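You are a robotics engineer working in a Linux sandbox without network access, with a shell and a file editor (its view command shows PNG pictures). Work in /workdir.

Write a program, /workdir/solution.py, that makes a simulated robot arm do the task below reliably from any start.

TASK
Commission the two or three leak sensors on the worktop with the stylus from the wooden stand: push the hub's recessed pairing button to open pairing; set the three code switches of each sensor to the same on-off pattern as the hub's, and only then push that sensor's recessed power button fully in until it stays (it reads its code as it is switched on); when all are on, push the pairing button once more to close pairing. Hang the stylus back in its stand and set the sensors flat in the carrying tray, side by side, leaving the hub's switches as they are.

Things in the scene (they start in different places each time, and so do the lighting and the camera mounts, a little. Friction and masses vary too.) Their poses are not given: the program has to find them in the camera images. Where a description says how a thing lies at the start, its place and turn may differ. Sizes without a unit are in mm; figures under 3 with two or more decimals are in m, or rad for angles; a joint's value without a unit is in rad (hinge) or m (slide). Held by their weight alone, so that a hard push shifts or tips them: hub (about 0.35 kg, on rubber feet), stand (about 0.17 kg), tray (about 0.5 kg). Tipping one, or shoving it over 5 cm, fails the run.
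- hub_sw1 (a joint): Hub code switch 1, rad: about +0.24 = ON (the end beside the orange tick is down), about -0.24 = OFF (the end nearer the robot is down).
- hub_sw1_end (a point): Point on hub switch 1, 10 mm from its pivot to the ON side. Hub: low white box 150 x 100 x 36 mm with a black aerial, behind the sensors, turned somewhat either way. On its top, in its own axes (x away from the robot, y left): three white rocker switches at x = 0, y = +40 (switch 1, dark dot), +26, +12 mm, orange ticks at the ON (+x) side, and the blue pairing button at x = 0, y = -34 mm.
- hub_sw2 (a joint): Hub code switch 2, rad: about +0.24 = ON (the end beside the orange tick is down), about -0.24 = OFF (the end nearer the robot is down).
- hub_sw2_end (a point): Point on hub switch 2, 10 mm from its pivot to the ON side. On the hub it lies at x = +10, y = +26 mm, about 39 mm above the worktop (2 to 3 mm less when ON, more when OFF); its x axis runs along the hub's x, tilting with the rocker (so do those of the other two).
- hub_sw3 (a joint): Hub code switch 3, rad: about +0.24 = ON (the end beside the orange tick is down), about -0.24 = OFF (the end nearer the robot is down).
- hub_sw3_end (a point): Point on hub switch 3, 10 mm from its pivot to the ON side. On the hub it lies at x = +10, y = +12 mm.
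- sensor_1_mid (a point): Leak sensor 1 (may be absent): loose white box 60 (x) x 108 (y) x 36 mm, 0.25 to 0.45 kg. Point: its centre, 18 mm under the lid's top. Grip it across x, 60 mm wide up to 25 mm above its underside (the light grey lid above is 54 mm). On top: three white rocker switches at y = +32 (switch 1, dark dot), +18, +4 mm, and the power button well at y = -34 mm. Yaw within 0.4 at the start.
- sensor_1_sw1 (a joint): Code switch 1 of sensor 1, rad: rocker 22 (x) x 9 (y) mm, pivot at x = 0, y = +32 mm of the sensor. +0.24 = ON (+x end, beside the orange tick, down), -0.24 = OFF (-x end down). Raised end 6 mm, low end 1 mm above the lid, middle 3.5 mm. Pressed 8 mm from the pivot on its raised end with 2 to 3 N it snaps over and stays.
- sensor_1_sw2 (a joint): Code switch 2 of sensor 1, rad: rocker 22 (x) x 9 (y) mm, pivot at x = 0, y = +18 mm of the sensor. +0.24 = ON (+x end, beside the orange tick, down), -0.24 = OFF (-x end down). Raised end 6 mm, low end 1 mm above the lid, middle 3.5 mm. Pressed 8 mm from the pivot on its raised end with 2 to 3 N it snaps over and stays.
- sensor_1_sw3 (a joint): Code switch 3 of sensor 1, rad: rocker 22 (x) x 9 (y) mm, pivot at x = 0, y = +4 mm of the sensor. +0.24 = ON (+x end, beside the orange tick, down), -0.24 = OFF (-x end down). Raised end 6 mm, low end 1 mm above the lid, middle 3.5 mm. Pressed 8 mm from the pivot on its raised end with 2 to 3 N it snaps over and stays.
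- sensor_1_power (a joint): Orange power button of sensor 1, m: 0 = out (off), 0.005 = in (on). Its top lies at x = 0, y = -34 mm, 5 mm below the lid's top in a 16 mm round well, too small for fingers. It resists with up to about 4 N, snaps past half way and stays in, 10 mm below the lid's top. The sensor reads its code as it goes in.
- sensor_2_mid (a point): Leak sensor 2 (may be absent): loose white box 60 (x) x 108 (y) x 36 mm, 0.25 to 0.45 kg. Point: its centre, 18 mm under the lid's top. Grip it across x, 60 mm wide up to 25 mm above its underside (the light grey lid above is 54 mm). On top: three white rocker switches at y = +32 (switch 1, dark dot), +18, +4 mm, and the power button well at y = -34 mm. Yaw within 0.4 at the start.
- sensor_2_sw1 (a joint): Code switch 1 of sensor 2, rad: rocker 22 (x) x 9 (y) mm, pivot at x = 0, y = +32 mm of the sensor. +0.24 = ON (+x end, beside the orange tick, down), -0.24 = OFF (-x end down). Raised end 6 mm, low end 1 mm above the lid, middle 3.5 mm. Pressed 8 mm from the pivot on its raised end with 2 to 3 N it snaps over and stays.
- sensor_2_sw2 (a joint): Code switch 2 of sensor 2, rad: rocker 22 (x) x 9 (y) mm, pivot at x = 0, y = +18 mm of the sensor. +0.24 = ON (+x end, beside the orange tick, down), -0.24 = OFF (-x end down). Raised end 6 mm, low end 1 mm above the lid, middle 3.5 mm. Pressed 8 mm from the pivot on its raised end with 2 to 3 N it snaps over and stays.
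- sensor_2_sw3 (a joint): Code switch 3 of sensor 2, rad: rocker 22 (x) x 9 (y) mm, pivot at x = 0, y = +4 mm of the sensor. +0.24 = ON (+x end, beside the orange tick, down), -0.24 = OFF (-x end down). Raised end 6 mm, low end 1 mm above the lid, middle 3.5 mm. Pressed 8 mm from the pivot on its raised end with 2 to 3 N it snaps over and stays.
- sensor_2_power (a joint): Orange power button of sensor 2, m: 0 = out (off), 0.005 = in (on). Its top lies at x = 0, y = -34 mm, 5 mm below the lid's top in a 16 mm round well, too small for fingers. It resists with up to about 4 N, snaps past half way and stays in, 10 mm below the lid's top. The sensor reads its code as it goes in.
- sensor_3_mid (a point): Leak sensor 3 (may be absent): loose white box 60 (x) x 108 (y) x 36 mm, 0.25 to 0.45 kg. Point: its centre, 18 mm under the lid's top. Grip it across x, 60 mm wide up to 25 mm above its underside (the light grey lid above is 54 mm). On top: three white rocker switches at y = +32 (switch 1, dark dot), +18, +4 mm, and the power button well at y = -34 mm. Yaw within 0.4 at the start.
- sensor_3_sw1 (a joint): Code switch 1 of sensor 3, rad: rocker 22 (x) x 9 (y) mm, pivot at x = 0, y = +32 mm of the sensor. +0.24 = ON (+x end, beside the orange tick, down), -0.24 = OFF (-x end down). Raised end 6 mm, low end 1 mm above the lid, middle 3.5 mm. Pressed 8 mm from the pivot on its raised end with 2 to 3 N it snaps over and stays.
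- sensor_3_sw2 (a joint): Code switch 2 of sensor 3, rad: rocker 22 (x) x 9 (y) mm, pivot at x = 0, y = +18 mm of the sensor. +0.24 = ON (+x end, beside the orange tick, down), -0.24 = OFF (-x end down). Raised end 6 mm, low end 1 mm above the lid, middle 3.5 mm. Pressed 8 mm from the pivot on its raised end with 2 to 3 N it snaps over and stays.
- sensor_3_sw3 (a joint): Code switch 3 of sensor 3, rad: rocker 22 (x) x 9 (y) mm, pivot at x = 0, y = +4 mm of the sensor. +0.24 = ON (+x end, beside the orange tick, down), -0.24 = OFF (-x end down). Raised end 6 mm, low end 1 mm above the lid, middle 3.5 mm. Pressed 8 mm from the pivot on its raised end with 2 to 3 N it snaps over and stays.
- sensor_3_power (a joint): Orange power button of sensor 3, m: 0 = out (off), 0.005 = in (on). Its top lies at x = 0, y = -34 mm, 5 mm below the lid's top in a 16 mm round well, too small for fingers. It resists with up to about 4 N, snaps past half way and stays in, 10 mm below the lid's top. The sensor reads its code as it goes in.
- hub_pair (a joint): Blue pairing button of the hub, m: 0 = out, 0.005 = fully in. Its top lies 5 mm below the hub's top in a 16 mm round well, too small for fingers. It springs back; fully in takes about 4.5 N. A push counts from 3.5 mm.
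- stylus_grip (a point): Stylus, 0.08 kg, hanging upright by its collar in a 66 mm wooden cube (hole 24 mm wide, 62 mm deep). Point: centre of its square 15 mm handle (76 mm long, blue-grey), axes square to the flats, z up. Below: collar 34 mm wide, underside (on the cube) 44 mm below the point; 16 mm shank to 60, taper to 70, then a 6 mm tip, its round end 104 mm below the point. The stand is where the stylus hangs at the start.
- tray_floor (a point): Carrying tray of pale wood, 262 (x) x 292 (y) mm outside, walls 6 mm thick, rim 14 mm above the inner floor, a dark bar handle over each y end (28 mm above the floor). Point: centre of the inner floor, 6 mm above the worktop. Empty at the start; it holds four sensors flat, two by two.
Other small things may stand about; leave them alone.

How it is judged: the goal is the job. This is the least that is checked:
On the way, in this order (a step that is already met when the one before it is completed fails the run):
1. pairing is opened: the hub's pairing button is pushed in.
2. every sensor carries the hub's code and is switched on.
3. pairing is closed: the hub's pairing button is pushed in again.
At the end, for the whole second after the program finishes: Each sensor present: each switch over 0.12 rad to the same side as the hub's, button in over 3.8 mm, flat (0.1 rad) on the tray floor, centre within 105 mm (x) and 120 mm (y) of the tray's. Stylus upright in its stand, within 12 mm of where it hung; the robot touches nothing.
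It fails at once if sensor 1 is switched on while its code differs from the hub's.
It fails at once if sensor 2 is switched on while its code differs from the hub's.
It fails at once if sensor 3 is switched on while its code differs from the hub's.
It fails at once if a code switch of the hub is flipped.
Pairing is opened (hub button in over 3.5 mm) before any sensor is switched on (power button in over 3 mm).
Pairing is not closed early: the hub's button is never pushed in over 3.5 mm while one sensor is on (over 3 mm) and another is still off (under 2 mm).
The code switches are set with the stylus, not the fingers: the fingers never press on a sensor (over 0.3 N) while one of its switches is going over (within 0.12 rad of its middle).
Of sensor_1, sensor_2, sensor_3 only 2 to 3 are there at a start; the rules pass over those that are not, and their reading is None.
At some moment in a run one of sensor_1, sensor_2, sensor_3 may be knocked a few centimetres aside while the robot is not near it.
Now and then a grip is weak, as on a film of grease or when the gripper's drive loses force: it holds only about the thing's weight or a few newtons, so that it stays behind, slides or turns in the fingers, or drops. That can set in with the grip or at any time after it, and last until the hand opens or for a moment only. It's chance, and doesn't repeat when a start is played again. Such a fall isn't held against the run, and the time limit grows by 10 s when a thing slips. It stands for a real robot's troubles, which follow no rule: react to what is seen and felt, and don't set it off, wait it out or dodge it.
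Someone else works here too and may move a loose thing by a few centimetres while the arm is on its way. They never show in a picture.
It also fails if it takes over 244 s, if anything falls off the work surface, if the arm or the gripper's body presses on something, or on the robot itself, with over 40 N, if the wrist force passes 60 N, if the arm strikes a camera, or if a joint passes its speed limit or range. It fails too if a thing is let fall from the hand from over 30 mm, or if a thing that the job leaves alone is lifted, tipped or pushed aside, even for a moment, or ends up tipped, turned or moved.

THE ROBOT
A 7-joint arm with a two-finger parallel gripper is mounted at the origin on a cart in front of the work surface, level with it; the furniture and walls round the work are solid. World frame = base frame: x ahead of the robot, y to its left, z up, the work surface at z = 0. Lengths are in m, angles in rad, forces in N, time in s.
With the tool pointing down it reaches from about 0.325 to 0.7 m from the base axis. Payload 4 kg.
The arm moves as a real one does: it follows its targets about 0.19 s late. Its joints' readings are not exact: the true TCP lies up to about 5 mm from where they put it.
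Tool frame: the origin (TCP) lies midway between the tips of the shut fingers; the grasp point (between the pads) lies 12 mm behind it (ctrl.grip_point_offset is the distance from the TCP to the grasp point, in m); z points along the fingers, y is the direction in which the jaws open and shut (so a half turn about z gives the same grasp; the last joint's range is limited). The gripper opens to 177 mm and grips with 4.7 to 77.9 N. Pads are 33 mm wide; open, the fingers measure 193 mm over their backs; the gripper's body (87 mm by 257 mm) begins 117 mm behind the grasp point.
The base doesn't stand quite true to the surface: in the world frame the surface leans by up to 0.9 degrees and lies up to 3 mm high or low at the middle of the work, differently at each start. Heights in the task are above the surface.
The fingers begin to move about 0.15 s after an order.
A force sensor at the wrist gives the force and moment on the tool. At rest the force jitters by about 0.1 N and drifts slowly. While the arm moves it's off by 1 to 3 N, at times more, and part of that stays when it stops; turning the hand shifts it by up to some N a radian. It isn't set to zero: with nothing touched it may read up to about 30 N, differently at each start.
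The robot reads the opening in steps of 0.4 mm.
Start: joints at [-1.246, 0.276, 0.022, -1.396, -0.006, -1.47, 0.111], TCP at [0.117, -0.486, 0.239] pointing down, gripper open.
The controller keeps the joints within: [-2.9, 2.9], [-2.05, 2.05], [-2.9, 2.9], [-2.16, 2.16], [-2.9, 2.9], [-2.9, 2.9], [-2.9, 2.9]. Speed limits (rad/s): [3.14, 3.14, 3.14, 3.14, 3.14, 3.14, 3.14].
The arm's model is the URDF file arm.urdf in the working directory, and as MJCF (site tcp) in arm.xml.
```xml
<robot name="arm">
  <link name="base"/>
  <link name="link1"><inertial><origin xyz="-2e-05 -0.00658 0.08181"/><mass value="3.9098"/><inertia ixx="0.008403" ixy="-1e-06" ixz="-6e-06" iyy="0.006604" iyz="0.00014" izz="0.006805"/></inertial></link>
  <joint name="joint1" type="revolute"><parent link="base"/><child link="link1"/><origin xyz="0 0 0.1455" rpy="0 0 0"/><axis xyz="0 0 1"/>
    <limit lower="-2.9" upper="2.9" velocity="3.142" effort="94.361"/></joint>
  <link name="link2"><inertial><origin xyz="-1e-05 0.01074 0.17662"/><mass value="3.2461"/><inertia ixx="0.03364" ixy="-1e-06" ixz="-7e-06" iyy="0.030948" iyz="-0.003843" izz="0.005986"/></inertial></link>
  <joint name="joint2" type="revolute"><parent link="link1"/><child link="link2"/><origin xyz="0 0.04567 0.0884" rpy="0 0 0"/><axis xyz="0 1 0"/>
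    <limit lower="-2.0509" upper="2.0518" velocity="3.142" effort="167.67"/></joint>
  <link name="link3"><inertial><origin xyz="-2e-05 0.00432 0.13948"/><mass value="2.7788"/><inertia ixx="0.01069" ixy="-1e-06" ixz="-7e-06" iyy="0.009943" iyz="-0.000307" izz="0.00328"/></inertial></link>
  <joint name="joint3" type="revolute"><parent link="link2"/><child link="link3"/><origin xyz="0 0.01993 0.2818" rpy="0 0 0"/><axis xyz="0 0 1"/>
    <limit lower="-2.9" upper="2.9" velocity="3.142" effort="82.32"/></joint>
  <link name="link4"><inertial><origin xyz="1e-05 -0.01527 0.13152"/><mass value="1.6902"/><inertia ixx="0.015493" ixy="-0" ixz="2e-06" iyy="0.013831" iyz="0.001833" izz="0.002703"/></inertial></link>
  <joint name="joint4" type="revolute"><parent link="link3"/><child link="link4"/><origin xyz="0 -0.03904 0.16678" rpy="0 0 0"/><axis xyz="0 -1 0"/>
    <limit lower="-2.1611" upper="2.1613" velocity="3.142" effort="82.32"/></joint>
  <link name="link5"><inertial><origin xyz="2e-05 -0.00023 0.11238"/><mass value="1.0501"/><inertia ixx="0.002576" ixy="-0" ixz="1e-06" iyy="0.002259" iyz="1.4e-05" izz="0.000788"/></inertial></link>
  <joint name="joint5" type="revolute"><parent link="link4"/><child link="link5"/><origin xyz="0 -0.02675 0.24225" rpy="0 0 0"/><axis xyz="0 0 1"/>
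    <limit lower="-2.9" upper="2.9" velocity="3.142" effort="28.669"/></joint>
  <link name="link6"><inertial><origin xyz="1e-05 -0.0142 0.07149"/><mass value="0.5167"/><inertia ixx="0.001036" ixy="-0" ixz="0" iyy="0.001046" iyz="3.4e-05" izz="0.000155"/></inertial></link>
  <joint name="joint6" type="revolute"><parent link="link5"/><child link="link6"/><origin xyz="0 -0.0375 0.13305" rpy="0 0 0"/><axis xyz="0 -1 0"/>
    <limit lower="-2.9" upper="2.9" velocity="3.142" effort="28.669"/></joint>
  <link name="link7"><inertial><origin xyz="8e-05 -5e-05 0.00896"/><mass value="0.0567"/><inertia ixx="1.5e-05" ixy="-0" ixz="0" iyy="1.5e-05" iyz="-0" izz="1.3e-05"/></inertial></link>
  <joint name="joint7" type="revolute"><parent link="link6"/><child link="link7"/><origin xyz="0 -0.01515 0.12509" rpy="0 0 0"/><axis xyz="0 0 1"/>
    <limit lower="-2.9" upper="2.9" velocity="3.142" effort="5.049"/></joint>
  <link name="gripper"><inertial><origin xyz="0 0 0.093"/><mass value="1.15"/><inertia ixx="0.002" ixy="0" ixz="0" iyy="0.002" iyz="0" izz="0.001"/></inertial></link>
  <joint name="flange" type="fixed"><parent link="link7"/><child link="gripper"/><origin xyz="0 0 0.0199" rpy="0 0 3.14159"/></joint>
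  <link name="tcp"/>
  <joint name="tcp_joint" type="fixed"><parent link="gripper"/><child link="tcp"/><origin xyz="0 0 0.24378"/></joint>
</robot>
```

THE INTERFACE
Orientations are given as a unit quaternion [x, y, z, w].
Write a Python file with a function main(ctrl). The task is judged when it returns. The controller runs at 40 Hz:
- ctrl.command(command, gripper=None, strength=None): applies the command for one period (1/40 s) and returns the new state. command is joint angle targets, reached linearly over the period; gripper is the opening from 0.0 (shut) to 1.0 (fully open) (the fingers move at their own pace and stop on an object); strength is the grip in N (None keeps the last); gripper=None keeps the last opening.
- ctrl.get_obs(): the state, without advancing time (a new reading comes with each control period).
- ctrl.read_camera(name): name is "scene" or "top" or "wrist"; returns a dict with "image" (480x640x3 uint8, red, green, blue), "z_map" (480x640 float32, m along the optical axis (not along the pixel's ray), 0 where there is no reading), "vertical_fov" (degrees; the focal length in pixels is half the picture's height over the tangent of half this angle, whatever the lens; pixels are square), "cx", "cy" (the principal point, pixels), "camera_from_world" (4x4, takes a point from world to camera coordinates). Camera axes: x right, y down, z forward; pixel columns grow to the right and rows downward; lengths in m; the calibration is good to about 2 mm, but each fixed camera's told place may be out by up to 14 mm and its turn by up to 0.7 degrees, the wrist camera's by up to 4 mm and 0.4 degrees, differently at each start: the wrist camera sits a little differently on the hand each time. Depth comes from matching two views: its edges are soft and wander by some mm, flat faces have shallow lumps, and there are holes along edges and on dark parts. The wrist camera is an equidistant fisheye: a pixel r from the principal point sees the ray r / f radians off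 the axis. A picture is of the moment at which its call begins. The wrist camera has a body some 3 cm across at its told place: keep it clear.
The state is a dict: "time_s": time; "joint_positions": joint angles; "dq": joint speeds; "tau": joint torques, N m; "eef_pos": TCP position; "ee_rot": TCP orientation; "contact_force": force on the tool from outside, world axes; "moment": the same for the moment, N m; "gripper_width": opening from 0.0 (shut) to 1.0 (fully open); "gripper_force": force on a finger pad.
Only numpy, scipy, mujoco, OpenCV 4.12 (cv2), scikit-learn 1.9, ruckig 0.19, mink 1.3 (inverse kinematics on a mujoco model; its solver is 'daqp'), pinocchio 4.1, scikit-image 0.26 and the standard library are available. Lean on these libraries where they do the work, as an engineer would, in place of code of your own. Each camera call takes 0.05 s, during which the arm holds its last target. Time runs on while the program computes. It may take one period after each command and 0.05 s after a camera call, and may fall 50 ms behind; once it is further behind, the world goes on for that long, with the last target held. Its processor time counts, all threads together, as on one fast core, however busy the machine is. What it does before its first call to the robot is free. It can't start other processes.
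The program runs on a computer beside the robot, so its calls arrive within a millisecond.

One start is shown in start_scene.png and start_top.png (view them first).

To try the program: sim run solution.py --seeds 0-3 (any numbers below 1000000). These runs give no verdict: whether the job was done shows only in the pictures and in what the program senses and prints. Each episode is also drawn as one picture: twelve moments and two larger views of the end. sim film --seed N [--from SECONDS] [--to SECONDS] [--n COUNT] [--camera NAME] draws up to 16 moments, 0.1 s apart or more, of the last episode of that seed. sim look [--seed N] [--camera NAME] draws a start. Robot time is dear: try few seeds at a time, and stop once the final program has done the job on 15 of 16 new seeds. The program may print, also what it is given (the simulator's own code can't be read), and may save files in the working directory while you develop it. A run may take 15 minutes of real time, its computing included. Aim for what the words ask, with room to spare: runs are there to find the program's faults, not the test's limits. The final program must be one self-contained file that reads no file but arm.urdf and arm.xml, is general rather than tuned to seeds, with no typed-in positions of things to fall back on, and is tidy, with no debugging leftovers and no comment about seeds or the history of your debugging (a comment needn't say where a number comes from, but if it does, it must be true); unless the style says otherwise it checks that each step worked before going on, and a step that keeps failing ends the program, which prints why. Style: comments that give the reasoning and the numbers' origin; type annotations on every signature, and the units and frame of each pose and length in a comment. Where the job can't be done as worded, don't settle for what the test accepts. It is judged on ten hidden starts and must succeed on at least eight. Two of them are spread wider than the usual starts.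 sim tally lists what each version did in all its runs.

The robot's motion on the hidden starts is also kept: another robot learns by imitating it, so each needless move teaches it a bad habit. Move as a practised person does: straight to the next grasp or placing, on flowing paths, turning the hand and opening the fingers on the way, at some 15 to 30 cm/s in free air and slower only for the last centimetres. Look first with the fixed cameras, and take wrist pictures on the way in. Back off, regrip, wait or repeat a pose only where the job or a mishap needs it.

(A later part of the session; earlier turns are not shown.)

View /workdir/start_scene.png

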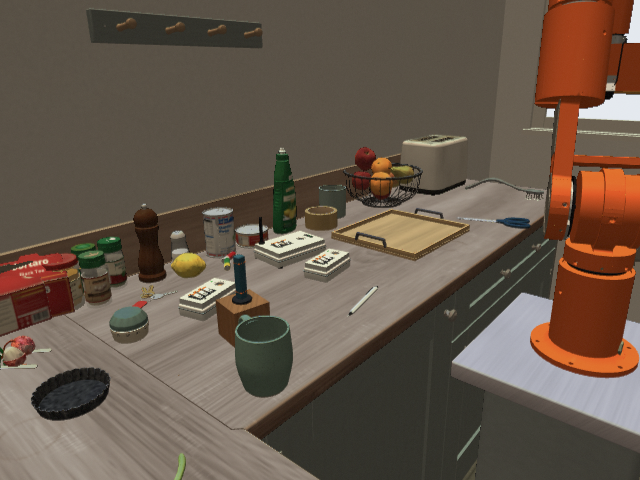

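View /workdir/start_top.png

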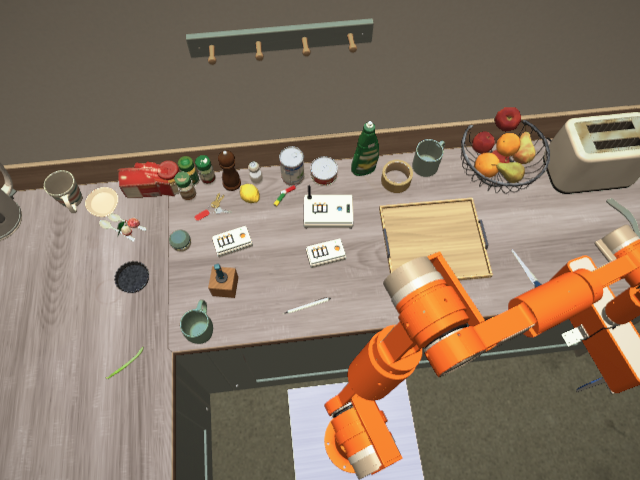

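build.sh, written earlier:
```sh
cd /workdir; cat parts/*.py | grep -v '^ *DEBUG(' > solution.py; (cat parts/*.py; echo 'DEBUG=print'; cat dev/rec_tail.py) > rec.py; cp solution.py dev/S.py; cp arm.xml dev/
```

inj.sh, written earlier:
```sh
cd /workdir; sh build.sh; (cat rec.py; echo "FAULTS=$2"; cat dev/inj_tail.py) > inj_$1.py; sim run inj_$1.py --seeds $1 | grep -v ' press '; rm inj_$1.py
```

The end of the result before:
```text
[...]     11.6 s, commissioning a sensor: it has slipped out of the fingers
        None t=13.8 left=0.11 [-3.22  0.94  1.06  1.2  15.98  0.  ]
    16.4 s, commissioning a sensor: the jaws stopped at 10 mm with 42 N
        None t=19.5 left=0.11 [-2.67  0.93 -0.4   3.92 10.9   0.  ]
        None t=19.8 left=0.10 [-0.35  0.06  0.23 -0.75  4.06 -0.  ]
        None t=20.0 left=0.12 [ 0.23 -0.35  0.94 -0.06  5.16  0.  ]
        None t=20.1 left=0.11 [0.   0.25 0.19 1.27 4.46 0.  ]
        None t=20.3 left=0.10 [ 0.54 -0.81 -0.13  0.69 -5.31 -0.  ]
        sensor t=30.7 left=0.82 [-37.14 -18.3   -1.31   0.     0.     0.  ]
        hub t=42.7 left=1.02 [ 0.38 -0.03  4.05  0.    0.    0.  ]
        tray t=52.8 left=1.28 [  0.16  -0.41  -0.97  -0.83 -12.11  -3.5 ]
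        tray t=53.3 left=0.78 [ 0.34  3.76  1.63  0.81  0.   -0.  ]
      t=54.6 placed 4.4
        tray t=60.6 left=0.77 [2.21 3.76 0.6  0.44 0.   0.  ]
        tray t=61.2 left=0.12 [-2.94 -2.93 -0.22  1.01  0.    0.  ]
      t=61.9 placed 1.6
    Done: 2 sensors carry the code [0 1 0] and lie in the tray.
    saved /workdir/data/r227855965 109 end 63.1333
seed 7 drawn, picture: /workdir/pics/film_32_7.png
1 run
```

```bash
cd /workdir && cat build.sh inj.sh && cat parts/a_head.py parts/b_view.py parts/c_things.py
```

```bash
cd /workdir && cat parts/d_stylus.py parts/e_arm.py
```

```bash
cd /workdir && cat parts/f_scene.py parts/g_hand.py
```

```bash
cd /workdir && cat parts/h_job.py; cat dev/rec_tail.py
```

View /workdir/pics/film_31_5.png

View /workdir/pics/film_32_7.png

```text
cd /workdir; cat parts/*.py | grep -v '^ *DEBUG(' > solution.py; (cat parts/*.py; echo 'DEBUG=print'; cat dev/rec_tail.py) > rec.py; cp solution.py dev/S.py; cp arm.xml dev/
cd /workdir; sh build.sh; (cat rec.py; echo "FAULTS=$2"; cat dev/inj_tail.py) > inj_$1.py; sim run inj_$1.py --seeds $1 | grep -v ' press '; rm inj_$1.py
"""Commission the leak sensors with the stylus, hang it back and put the sensors in the tray.

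The top camera gives the rough layout. Every grasp, press and placing is then aimed with wrist
pictures taken on the way in, ended by feel, and checked in the picture taken on the way out.

Units are m, rad, s and N. Frames:
  world  the robot's base frame, as the joint readings give it.
  tool   origin at the TCP, z along the fingers, y across the jaws; the wrist camera is on its +x side.
  thing  origin at the middle of a thing's top face, axes as in the task.
A "frame" is a 4 x 4 matrix from one of these to the world. A "hand pose" is
(x, y, z, heading, lean, roll): the TCP in the world, the bearing of the tool's x axis, the tilt of the
hand towards its camera side, and its tilt along the jaws.
"""
from __future__ import annotations

from collections import deque
from dataclasses import dataclass, field
from functools import cache
from itertools import product
from pathlib import Path
from typing import Any, Callable, Iterable, Iterator

import cv2
import mink
import mujoco
import numpy as np
import ruckig
from scipy.optimize import least_squares
from scipy.spatial import KDTree
from scipy.spatial.transform import Rotation

cv2.setNumThreads(1)  # All threads count against the control period, so more of them gain nothing.

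Array = np.ndarray
MM = 1e-3
UP = np.array([0.0, 0.0, 1.0])

# ---------------------------------------------------------------------------------------------------
# Sizes from the task (m, thing frame unless said otherwise)
# ---------------------------------------------------------------------------------------------------
BOX_HEIGHT = 36 * MM  # hub and sensors alike
ROCKER_PITCH = 14 * MM
BUTTON_Y = -34 * MM
BUTTON_OUT, BUTTON_IN = -5 * MM, -10 * MM  # height of a recessed button's top
STAND_SIZE = 66 * MM
HANDLE_WIDTH, HANDLE_LENGTH = 15 * MM, 76 * MM
COLLAR_RADIUS, COLLAR_THICKNESS = 17 * MM, 6 * MM
COLLAR_TO_TIP = 66 * MM  # from the collar's top face to the end of the tip
TIP_RADIUS = 3 * MM
TRAY_FLOOR, TRAY_RIM, TRAY_HANDLE = 6 * MM, 20 * MM, 34 * MM  # heights above the worktop
FULL_OPENING = 177 * MM
PAD_HALF_WIDTH = 16.5 * MM


class Mishap(Exception):
    """A step did not work, and may be tried again."""


class GiveUp(Exception):
    """The job cannot go on."""


def make_frame(rotation: Array, origin: Array) -> Array:
    """4 x 4 frame from a rotation matrix and an origin (m)."""
    frame = np.eye(4)
    frame[:3, :3], frame[:3, 3] = rotation, origin
    return frame


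def turned(angle: float) -> Array:
    """Rotation matrix of `angle` (rad) about z."""
    cos, sin = np.cos(angle), np.sin(angle)
    return np.array([[cos, -sin, 0.0], [sin, cos, 0.0], [0.0, 0.0, 1.0]])


def shifted(frame: Array, x: float, y: float, z: float) -> Array:
    """`frame` moved along its own axes (m)."""
    return frame @ make_frame(np.eye(3), np.array([x, y, z]))


def out_of(frame: Array, points: Any) -> Array:
    """Points (m) given in `frame`, expressed in its parent."""
    return np.asarray(points) @ frame[:3, :3].T + frame[:3, 3]


def into(frame: Array, points: Any) -> Array:
    """Points (m) given in the parent of `frame`, expressed in it."""
    return (np.asarray(points) - frame[:3, 3]) @ frame[:3, :3]


def lattice(low: Any, high: Any, step: float) -> Array:
    """Points that fill the block from `low` to `high`, at most `step` apart (m, any frame)."""
    axes = [np.linspace(a, b, 1 + int(np.ceil((b - a) / step))) for a, b in zip(low, high)]
    return np.stack(np.meshgrid(*axes), axis=-1).reshape(-1, 3)


def fit_plane(points: Array, bands: Iterable[float]) -> Array:
    """(a, b, c) of z = a x + b y + c through `points` (m), refitted to those within each of `bands` (m)."""
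    basis = np.c_[points[:, :2], np.ones(len(points))]
    plane = np.array([0.0, 0.0, np.median(points[:, 2])])
    for band in bands:
        near = np.abs(basis @ plane - points[:, 2]) < band
        if near.sum() >= 3:
            plane = np.linalg.lstsq(basis[near], points[near, 2], rcond=None)[0]
    return plane


# ---------------------------------------------------------------------------------------------------
# Pictures
# ---------------------------------------------------------------------------------------------------
@cache
def pixel_rays(focal: float, cx: float, cy: float, fisheye: bool) -> Array:
    """Ray of every pixel in the camera frame, scaled to z = 1; arguments in pixels."""
    u, v = np.meshgrid((np.arange(640) - cx) / focal, (np.arange(480) - cy) / focal)
    angle = np.maximum(np.hypot(u, v), 1e-9)
    stretch = np.tan(angle) / angle if fisheye else 1.0
    return np.dstack([u * stretch, v * stretch, np.ones_like(u)]).astype(np.float32)


class View:
    """One picture with its depth, placed in the world."""

    def __init__(self, shot: dict[str, Any], camera: Array, tool: Array | None = None) -> None:
        """`camera` is the camera's frame; `tool` is the tool's frame, given for wrist pictures only."""
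        self.image: Array = shot["image"]
        self.camera, self.tool = camera, tool
        self.wrist = tool is not None
        self.focal = 240 / np.tan(np.radians(shot["vertical_fov"]) / 2)
        self.centre = np.array([shot["cx"], shot["cy"]])
        self.rays = pixel_rays(self.focal, shot["cx"], shot["cy"], self.wrist)
        # The median fills pinholes; the far camera's depth is noisy enough to need the wider one.
        self.depth: Array = cv2.medianBlur(shot["z_map"], 3 if self.wrist else 5)

    def cloud(self, frame: Array, window: Any = np.s_[:, :]) -> Array:
        """The point (m, in `frame`) seen by each pixel of `window`; NaN where depth is missing."""
        depth = self.depth[window]
        local = self.rays[window] * np.where(depth > 0, depth, np.nan)[..., None]
        return cv2.transform(local, (np.linalg.inv(frame) @ self.camera)[:3])

    def project(self, frame: Array, points: Any) -> Array:
        """Pixel (column, row) of `points` (m, in `frame`)."""
        local = out_of(np.linalg.inv(self.camera) @ frame, points).astype(np.float32)
        off_axis = np.maximum(np.hypot(local[..., 0], local[..., 1]), 1e-9)
        reach = np.arctan2(off_axis, local[..., 2]) if self.wrist else off_axis / local[..., 2]
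        return (local[..., :2] * (self.focal * reach / off_axis)[..., None] + self.centre).astype(np.float32)

    def patch(self, frame: Array, low: Any, high: Any) -> tuple[Array, Array]:
        """Points (m, in `frame`) and colours of what is seen inside the block from `low` to `high`."""
        corners = np.stack(np.meshgrid(*np.linspace(low, high, 3).T), axis=-1).reshape(-1, 3)
        pixels = np.clip(self.project(frame, corners), 0, (638, 478)).astype(int)
        (left, top), (right, bottom) = pixels.min(axis=0), pixels.max(axis=0)
        window = np.s_[top:bottom + 2, left:right + 2]
        points = self.cloud(frame, window)
        inside = cv2.inRange(points, tuple(map(float, low)), tuple(map(float, high))) > 0
        inside &= self.depth[window] > 0
        return points[inside], self.image[window][inside].astype(np.float32)

    def flatten(self, frame: Array, half: Array, cell: float) -> tuple[Array, Array]:
        """The picture laid on the xy plane of `frame`: rows along x, columns along y.

        `half` is the number of cells of size `cell` (m) on either side of the origin. Returns each cell's
        colour and the height (m, in `frame`) of what is seen there: above zero where something hides the
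        plane, below zero where one sees through it, NaN where nothing is known.
        """
        x, y = np.meshgrid(*(np.arange(-n, n + 1) * cell for n in half), indexing="ij")
        pixels = self.project(frame, np.dstack([x, y, np.zeros_like(x)]))
        colour = cv2.remap(self.image, pixels, None, cv2.INTER_LINEAR).astype(np.float32) + 1
        depth = cv2.remap(self.depth, pixels, None, cv2.INTER_NEAREST)
        rays = cv2.remap(self.rays, pixels, None, cv2.INTER_NEAREST)
        to_z = (np.linalg.inv(frame) @ self.camera)[2].astype(np.float32)
        return colour, np.where(depth > 0, rays @ to_z[:3] * depth + to_z[3], np.nan)


def level_top_view(shot: dict[str, Any]) -> View:
    """The top camera's picture, with its told pose corrected so that the worktop lies at z = 0."""
    view = View(shot, np.linalg.inv(shot["camera_from_world"]))
    points = view.cloud(np.eye(4), np.s_[::4, ::4]).reshape(-1, 3)
    radius = np.hypot(points[:, 0], points[:, 1])
    points = points[(np.abs(points[:, 2]) < 0.04) & (points[:, 0] > 0.3) & (radius < 0.85)]
    a, b, c = fit_plane(points, (15 * MM, 8 * MM, 5 * MM))
    middle = points.mean(axis=0) * (1, 1, 0)
    worktop = make_frame(Rotation.from_rotvec([b, -a, 0]).as_matrix(), middle + UP * (middle @ (a, b, 0) + c))
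    view.camera = make_frame(np.eye(3), middle) @ np.linalg.inv(worktop) @ view.camera
    return view


def mount_error(view: View) -> Array:
    """Shift (m, tool frame) that puts the open blue pads, as `view` shows them, where they really are."""
    points, colour = view.patch(view.tool, (-0.03, -0.11, -0.09), (0.03, 0.11, 0.01))
    red, green, blue = colour.T
    points = points[(blue > 1.4 * green) & (blue > 2 * red) & (blue > 25)]
    middles = []
    for pad in (points[points[:, 1] > 0], points[points[:, 1] < 0]):
        if len(pad) < 300:
            return np.zeros(3)
        across, upper_end = np.percentile(pad[:, 0], (2, 98)).mean(), np.percentile(pad[:, 2], 2)
        middles.append((across, np.median(pad[:, 1]), upper_end))
    # On average over many mounts this measure reads (0, 0.5, -75.5) mm: the pads begin that far behind the TCP.
    return np.array([0.0, 0.5 * MM, -75.5 * MM]) - np.mean(middles, axis=0)


def is_white(colour: Array) -> Array:
    """Which colours are a lid's white, in light or shade."""
    least, most = colour.min(axis=-1), colour.max(axis=-1)
    return (least > 0.72 * most) & (least > 70)


def is_brown(colour: Array) -> Array:
    """Which colours are the stand's wood: far redder than the worktop, and not yellow."""
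    red, green, blue = np.moveaxis(colour, -1, 0)
    return (red > 1.8 * blue) & (red > 1.25 * green) & (red < 2.2 * green)


def is_teal(colour: Array) -> Array:
    """Which colours are the stylus handle's blue-grey, which is greener than the pads' blue."""
    red, green, blue = np.moveaxis(colour, -1, 0)
    return (green > 1.12 * red) & (blue > 0.98 * green) & (blue < 1.6 * green) & (blue > 15)


# ---------------------------------------------------------------------------------------------------
# Finding things: their top faces are matched, as drawings, against the flattened picture
# ---------------------------------------------------------------------------------------------------
class Drawing:
    """A top face as a map of weights: positive where a cue is expected, negative where it must be absent."""

    def __init__(self, half_x: float, half_y: float, cell: float) -> None:
        """Half sizes and cell size in mm."""
        self.half, self.cell = np.array([half_x, half_y]) * MM, cell * MM
        self.x, self.y = np.meshgrid(*(np.arange(-h, h + cell / 2, cell) for h in (half_x, half_y)), indexing="ij")
        self.weights = np.zeros(self.x.shape, np.float32)

    def rectangle(self, x: float, y: float, size_x: float, size_y: float, weight: float) -> Drawing:
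        """Paint a rectangle centred at (x, y); lengths in mm, thing frame."""
        return self._paint(np.maximum(np.abs(self.x - x) - size_x / 2, np.abs(self.y - y) - size_y / 2), weight)

    def disc(self, x: float, y: float, diameter: float, weight: float) -> Drawing:
        """Paint a disc centred at (x, y); lengths in mm, thing frame."""
        return self._paint(np.hypot(self.x - x, self.y - y) - diameter / 2, weight)

    def _paint(self, outside: Array, weight: float) -> Drawing:
        """Paint where the distance `outside` (mm) is negative, with a soft edge one cell wide."""
        self.weights += np.clip(0.5 - outside * MM / self.cell, 0, 1) * (weight - self.weights)
        return self

    def turned(self, yaw: float, half: Array) -> Array:
        """The weights turned by `yaw` (rad) on a grid of `half` cells either side of the middle."""
        middle = (np.array(self.weights.shape[::-1]) - 1) / 2
        warp = cv2.getRotationMatrix2D(tuple(middle), np.degrees(yaw), 1.0)
        warp[:, 2] += half[::-1] - middle
        return cv2.warpAffine(self.weights, warp, tuple(2 * half[::-1] + 1))


@dataclass
class Match:
    """Where a drawing fits best."""

    frame: Array
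    agreement: float  # -1 to 1, over the part in sight
    in_sight: float  # share of the drawing that is not hidden


def peak_offset(scores: Array, index: int) -> float:
    """Sub-step position of the peak at `index`, from the parabola through it and its neighbours."""
    if not 0 < index < len(scores) - 1:
        return 0.0
    before, peak, after = scores[index - 1:index + 2]
    return float(np.clip((after - before) / max(2 * (2 * peak - before - after), 1e-9), -0.5, 0.5))


def match(view: View, frame: Array, drawing: Drawing, cue: Callable[[Array, Array], Array], reach: Any,
          yaws: Array, taken: Iterable[Array] = ()) -> Match:
    """Best fit of `drawing` within `reach` (m, along x and y) of `frame`, turned by one of `yaws` (rad).

    `cue` maps colour and height to -1 .. 1, with 0 for what is hidden. Fits centred on one of the places
    `taken` (m, world) by other things are passed over.
    """
    cell = drawing.cell
    extents = [np.abs(turned(yaw)[:2, :2]) @ drawing.half for yaw in yaws]
    half = np.ceil(np.max(extents, axis=0) / cell).astype(int)
    play = np.ceil(np.broadcast_to(reach, 2) / cell).astype(int)
    seen = cue(*view.flatten(frame, half + play, cell)).astype(np.float32)
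    stamps = [drawing.turned(yaw, half) for yaw in yaws]
    scores = np.array([cv2.matchTemplate(seen, stamp, cv2.TM_CCORR) for stamp in stamps])
    rows, columns = np.indices(scores.shape[1:])
    for place in taken:
        row, column = into(frame, place)[:2] / cell + play
        scores[:, np.hypot(rows - row, columns - column) * cell < 42 * MM] = 0  # boxes lie 60 mm apart at least
    k, i, j = np.unravel_index(np.argmax(scores), scores.shape)
    shift = (np.array([i + peak_offset(scores[k, :, j], i), j + peak_offset(scores[k, i], j)]) - play) * cell
    yaw = np.interp(k + peak_offset(scores.max(axis=(1, 2)), k), np.arange(len(yaws)), yaws)
    stamp = stamps[k]
    there = seen[i:i + stamp.shape[0], j:j + stamp.shape[1]]
    weights = np.abs(stamp) * (there != 0)
    # Both signs count equally, so that bare worktop, where the cue is absent everywhere, scores zero.
    agreement = np.mean([(stamp * there)[part].sum() / max(weights[part].sum(), 1) for part in (stamp > 0, stamp < 0)])
    return Match(frame @ make_frame(turned(yaw), np.r_[shift, 0]), agreement, weights.sum() / np.abs(stamp).sum())


@dataclass(frozen=True, eq=False)
class Kind:
    """The shape of a sort of thing, and what it looks like from above."""

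    name: str
    size: tuple[float, float]  # m along x and y
    height: float  # m of the top face above the worktop
    blocks: Array  # m, thing frame: low and high corner of each block that the hand must keep out of
    outline: Drawing  # finds the thing
    marks: Drawing | None = None  # pins it down by colour alone, whose edges are sharper than depth's
    has_colour: Callable[[Array], Array] = is_white
    panel_y: float = 0.0  # m, thing frame: the middle rocker of a box


def box_kind(name: str, size_x: float, size_y: float, panel_y: float, extras: list[Any]) -> Kind:
    """Hub or sensor, with `extras` as further blocks; arguments in mm, thing frame.

    The dark panel, ticks and dot on the lid were measured in wrist pictures.
    """
    lid_x, lid_y = size_x - 6, size_y - 6
    outline = Drawing(lid_x / 2 + 13, lid_y / 2 + 13, 2).rectangle(0, 0, lid_x + 22, lid_y + 22, -1.3)
    outline.rectangle(0, 0, size_x, size_y, 0).rectangle(0, 0, lid_x, lid_y, 1)
    outline.rectangle(0, panel_y, 29, 46, -2).rectangle(0, panel_y, 22, 38, 0).disc(0, BUTTON_Y / MM, 17, -4)
    marks = Drawing(24, 54, 0.75).rectangle(0, panel_y, 29, 46, -1).disc(0, BUTTON_Y / MM, 17.5, -1)
    marks.disc(-18.5, panel_y + 14, 4, -1)
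    for tick_y in (panel_y - 14, panel_y, panel_y + 14):
        marks.rectangle(18.5, tick_y, 3, 6.5, -1)
    blocks = np.array([[(-size_x / 2, -size_y / 2, -36), (size_x / 2, size_y / 2, 6)], *extras]) * MM
    return Kind(name, (size_x * MM, size_y * MM), BOX_HEIGHT, blocks, outline, marks, is_white, panel_y * MM)


HUB = box_kind("hub", 100, 150, 26, [[(29, 52, 0), (43, 66, 68)]])  # The aerial, measured in wrist pictures.
SENSOR = box_kind("sensor", 60, 108, 18, [])
STAND = Kind("stand", (STAND_SIZE, STAND_SIZE), STAND_SIZE, np.array([[(-33, -33, -66), (33, 33, 0)]]) * MM,
             Drawing(44, 44, 2).rectangle(0, 0, 84, 84, -1).rectangle(0, 0, 66, 66, 1).disc(0, 0, 36, 0),
             Drawing(36, 36, 0.75).rectangle(0, 0, 66, 66, 1).disc(0, 0, 24, 0), is_brown)
HANGING_STYLUS = np.array([[(-13, -13, 0), (13, 13, 82)]]) * MM  # a block in the stand's frame
TRAY = Kind("tray", (0.262, 0.292), TRAY_RIM,
            np.array([[(-131, -146, -20), (-125, 146, 0)], [(125, -146, -20), (131, 146, 0)],
                      [(-131, -146, -20), (131, -140, 0)], [(-131, 140, -20), (131, 146, 0)],
                      [(-55, -150, 0), (55, -138, 14)], [(-55, 138, 0), (55, 150, 14)]]) * MM,
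            Drawing(156, 171, 3).rectangle(0, 0, 302, 332, -1).rectangle(0, 0, 262, 292, 1)
            .rectangle(0, 0, 214, 244, 0))


def outline_cue(kind: Kind, tolerance: float) -> Callable[[Array, Array], Array]:
    """Cue for a top face: the kind's colour, at the plane's height give or take `tolerance` (m)."""
    def face(colour: Array, height: Array) -> Array:
        # Depth sags towards an edge, so more is allowed below the plane than above it.
        on_face = (height > -2 * tolerance) & kind.has_colour(colour)
        if on_face.any():  # A dark panel is as colourless as a white lid, so brightness must count too.
            on_face &= colour[..., 1] > 0.7 * np.percentile(colour[..., 1][on_face], 70)
        return np.where(height < tolerance, np.where(on_face, 1, -1), 0)

    def tray(colour: Array, height: Array) -> Array:
        # Its floor is too low to trust depth alone, so its yellowness against the worktop counts as well.
        yellow, above = 1 - colour[..., 2] / colour[..., 0], height + TRAY_RIM
        low = np.abs(above) < TRAY_RIM + tolerance
        if not low.any():
            return np.zeros_like(height)
        worktop_yellow, worktop = np.percentile(yellow[low], 20), np.percentile(above[low], 20)
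        both = (np.clip((yellow - worktop_yellow) / 0.16, 0, 1) + np.clip((above - worktop) / (8 * MM), 0, 1))
        return np.where(above < TRAY_RIM + tolerance, np.where(low, both - 1, -1), 0)

    return tray if kind is TRAY else face


def marks_cue(kind: Kind) -> Callable[[Array, Array], Array]:
    """Cue that passes zero half-way across the edges in a top face's colour."""
    def cue(colour: Array, height: Array) -> Array:
        on_face = (np.abs(height) < 4 * MM) & kind.has_colour(colour)
        if not on_face.any():
            return np.zeros_like(height)
        unlike = np.abs(colour / np.median(colour[on_face], axis=0) - 1).max(axis=-1)
        # Rockers stand 6 mm proud; what is higher hides the face, and so does its blurred rim.
        hidden = cv2.dilate(np.uint8(height > 9 * MM), np.ones((3, 3), np.uint8)) > 0
        return np.where(hidden | (colour.max(axis=-1) < 2), 0, np.clip((0.35 - unlike) / 0.25, -1, 1))

    return cue


@dataclass(eq=False)
class Thing:
    """A thing on the worktop, as last seen."""

    kind: Kind
    frame: Array
    seen_close: bool = False  # whether a wrist picture has shown it yet
    # For rockers 1 to 3: evidence (m) that each is ON (positive) or OFF (negative), see `read_rockers`.
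    evidence: Array = field(default_factory=lambda: np.zeros(3))

    @property
    def place(self) -> Array:
        """Middle of the top face (m, world)."""
        return self.frame[:3, 3]

    @property
    def yaw(self) -> float:
        """Bearing of the thing's x axis (rad, world)."""
        return float(np.arctan2(self.frame[1, 0], self.frame[0, 0]))

    @property
    def code(self) -> Array:
        """For rockers 1 to 3: +1 for ON, -1 for OFF, 0 if not yet read; 1.5 mm is half a true reading."""
        return np.sign(self.evidence) * (np.abs(self.evidence) > 1.5 * MM)

    def rocker_y(self, index: int) -> float:
        """Place (m, thing frame) of rocker `index`, counted from 0 at the dark dot."""
        return self.kind.panel_y + (1 - index) * ROCKER_PITCH


def find_from_top(view: View, kind: Kind, near: Array, reach: Any, taken: Iterable[Array]) -> Array | None:
    """Frame of a thing within `reach` (m, along x and y) of `near` (m, world) in a top picture."""
    level = make_frame(np.eye(3), np.r_[near[:2], kind.height])
    found = match(view, level, kind.outline, outline_cue(kind, 12 * MM), reach, np.linspace(-0.8, 0.8, 11), taken)
    # In top pictures true things agreed by 0.55 or more, look-alikes by 0.35 at most.
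    return found.frame if found.agreement > 0.45 and found.in_sight > 0.35 else None


def find_from_wrist(view: View, kind: Kind, frame: Array, reach: float, turn: float, tolerance: float,
                    taken: Iterable[Array] = ()) -> Array | None:
    """Frame of a box or the stand within `reach` (m), `turn` (rad) and `tolerance` (m of height) of `frame`."""
    yaws = np.linspace(-turn, turn, 2 * int(np.ceil(turn / 0.12)) + 1)
    found = match(view, frame, kind.outline, outline_cue(kind, tolerance), reach, yaws, taken)
    if found.agreement < 0.65 or found.in_sight < 0.4:  # From close by, true things agreed by 0.7 or more.
        return None
    inner = np.array(kind.size) / 2 - 6 * MM
    points, colour = view.patch(found.frame, np.r_[-inner, -tolerance], np.r_[inner, tolerance])
    rockers = (np.abs(points[:, 0]) < 16 * MM) & (np.abs(points[:, 1] - kind.panel_y) < 25 * MM)
    heights = points[kind.has_colour(colour) & ~rockers, 2]
    if len(heights) < 100:
        return None
    frame = shifted(found.frame, 0, 0, np.median(heights))
    return match(view, frame, kind.marks, marks_cue(kind), 4 * MM, np.linspace(-0.09, 0.09, 7)).frame


def find_tray(view: View, frame: Array) -> Array | None:
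    """Frame of the tray, near `frame`, from the rim in a wrist picture.

    Only part of it is in the picture, so its rectangle is fitted to that, and keeps its place in any
    direction about which the picture says nothing.
    """
    middle_line, floor = np.array(TRAY.size) / 2 - 3 * MM, TRAY_FLOOR - TRAY_RIM
    points, colour = view.patch(frame, np.r_[-middle_line - 0.06, floor - 0.012], np.r_[middle_line + 0.06, 0.015])
    points = points[(colour[:, 0] > 1.4 * colour[:, 2]) & (colour[:, 1] > 1.15 * colour[:, 2])]  # pale wood
    inner = points[(np.abs(points[:, 0]) < 0.09) & (np.abs(points[:, 1]) < 0.11), 2]
    if len(inner) < 1000:
        return None
    height = np.median(inner) - floor
    rim = points[np.abs(points[:, 2] - height + 2 * MM) < 5 * MM, :2]
    if len(rim) < 300:
        return None
    rim = rim[::len(rim) // 300]

    def misfit(move: Array) -> Array:
        """Distances (m) of the points from the rim after `move` (m, m, rad), and a weak pull against moving."""
        local = (rim - move[:2]) @ turned(move[2])[:2, :2]
        return np.r_[(np.abs(local) - middle_line).max(axis=1), move * (0.5, 0.5, 0.1)]

    move = np.zeros(3)
    for scale in (15 * MM, 3 * MM):
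        move = least_squares(misfit, move, loss="cauchy", f_scale=scale, x_scale=(1, 1, 7), max_nfev=8).x
    if np.mean(np.abs(misfit(move)) < 6 * MM) < 0.7:
        return None
    return frame @ make_frame(turned(move[2]), np.r_[move[:2], height])


def tilt_to_lid(frame: Array, points: Array) -> Array | None:
    """`frame` laid on the plane that holds most of `points` (m, in `frame`), by random sample consensus."""
    if len(points) < 150:
        return None
    points = points[::1 + len(points) // 600]
    a, b, c = points[np.random.default_rng(0).integers(len(points), size=(3, 80))]
    normals = np.cross(b - a, c - a)
    normals /= np.linalg.norm(normals, axis=1, keepdims=True) + 1e-12
    on_plane = np.abs(np.einsum("pij,pj->pi", points - a[:, None], normals)) < 1.5 * MM
    votes = on_plane.sum(axis=1) * (np.abs(normals[:, 2]) > 0.6)  # What is steeper is a side wall.
    if votes.max() < 60:
        return None
    lid = points[on_plane[np.argmax(votes)]]
    middle = lid.mean(axis=0)
    normal = np.linalg.svd(lid - middle, full_matrices=False)[2][2]
    tilt = Rotation.align_vectors(normal * np.sign(normal[2]), UP)[0]
    return frame @ make_frame(tilt.as_matrix(), middle)


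def find_load(view: View, load: Array) -> Array | None:
    """The frame of the gripped sensor in the tool's, given where it was last: `load`."""
    frame = view.tool @ load
    points, colour = view.patch(frame, (-0.024, -0.045, -0.032), (0.024, 0.045, 0.025))
    frame = tilt_to_lid(frame, points[is_white(colour)])
    frame = None if frame is None else find_from_wrist(view, SENSOR, frame, 0.04, 0.1, 7 * MM)
    return None if frame is None else np.linalg.inv(view.tool) @ frame


def read_rockers(view: View, box: Thing) -> Array:
    """For each rocker, how much higher (m) its -x half stands than its +x half; 0 if both are hidden.

    A tilt of 0.24 rad makes that about +3 mm when ON and -3 mm when OFF; the noise was measured at 0.5 mm.
    """
    # Heights are taken from the rockers' middles, 3.5 mm above the lid, in cells of 1 mm.
    _, height = view.flatten(shifted(box.frame, 0, box.kind.panel_y, 3.5 * MM), np.array([14, 22]), MM)
    # Depth bleeds a few millimetres round whatever is in front.
    height[cv2.dilate(np.uint8(height > 6 * MM), np.ones((7, 7), np.uint8)) > 0] = np.nan
    readings = np.zeros(3)
    for index in range(3):
        middle = 22 + round((box.rocker_y(index) - box.kind.panel_y) / MM)
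        halves = ((1, height[5:11, middle - 3:middle + 4]), (-1, height[18:24, middle - 3:middle + 4]))
        votes = [sign * np.nanmedian(half) for sign, half in halves if np.isfinite(half).mean() > 0.5]
        # One half alone, as beside the pressing tip, tells the same with more noise, and counts a little less.
        readings[index] = sum(votes) * (1.6 if len(votes) == 1 else 1.0)
    return np.clip(readings, -3.5 * MM, 3.5 * MM)
```

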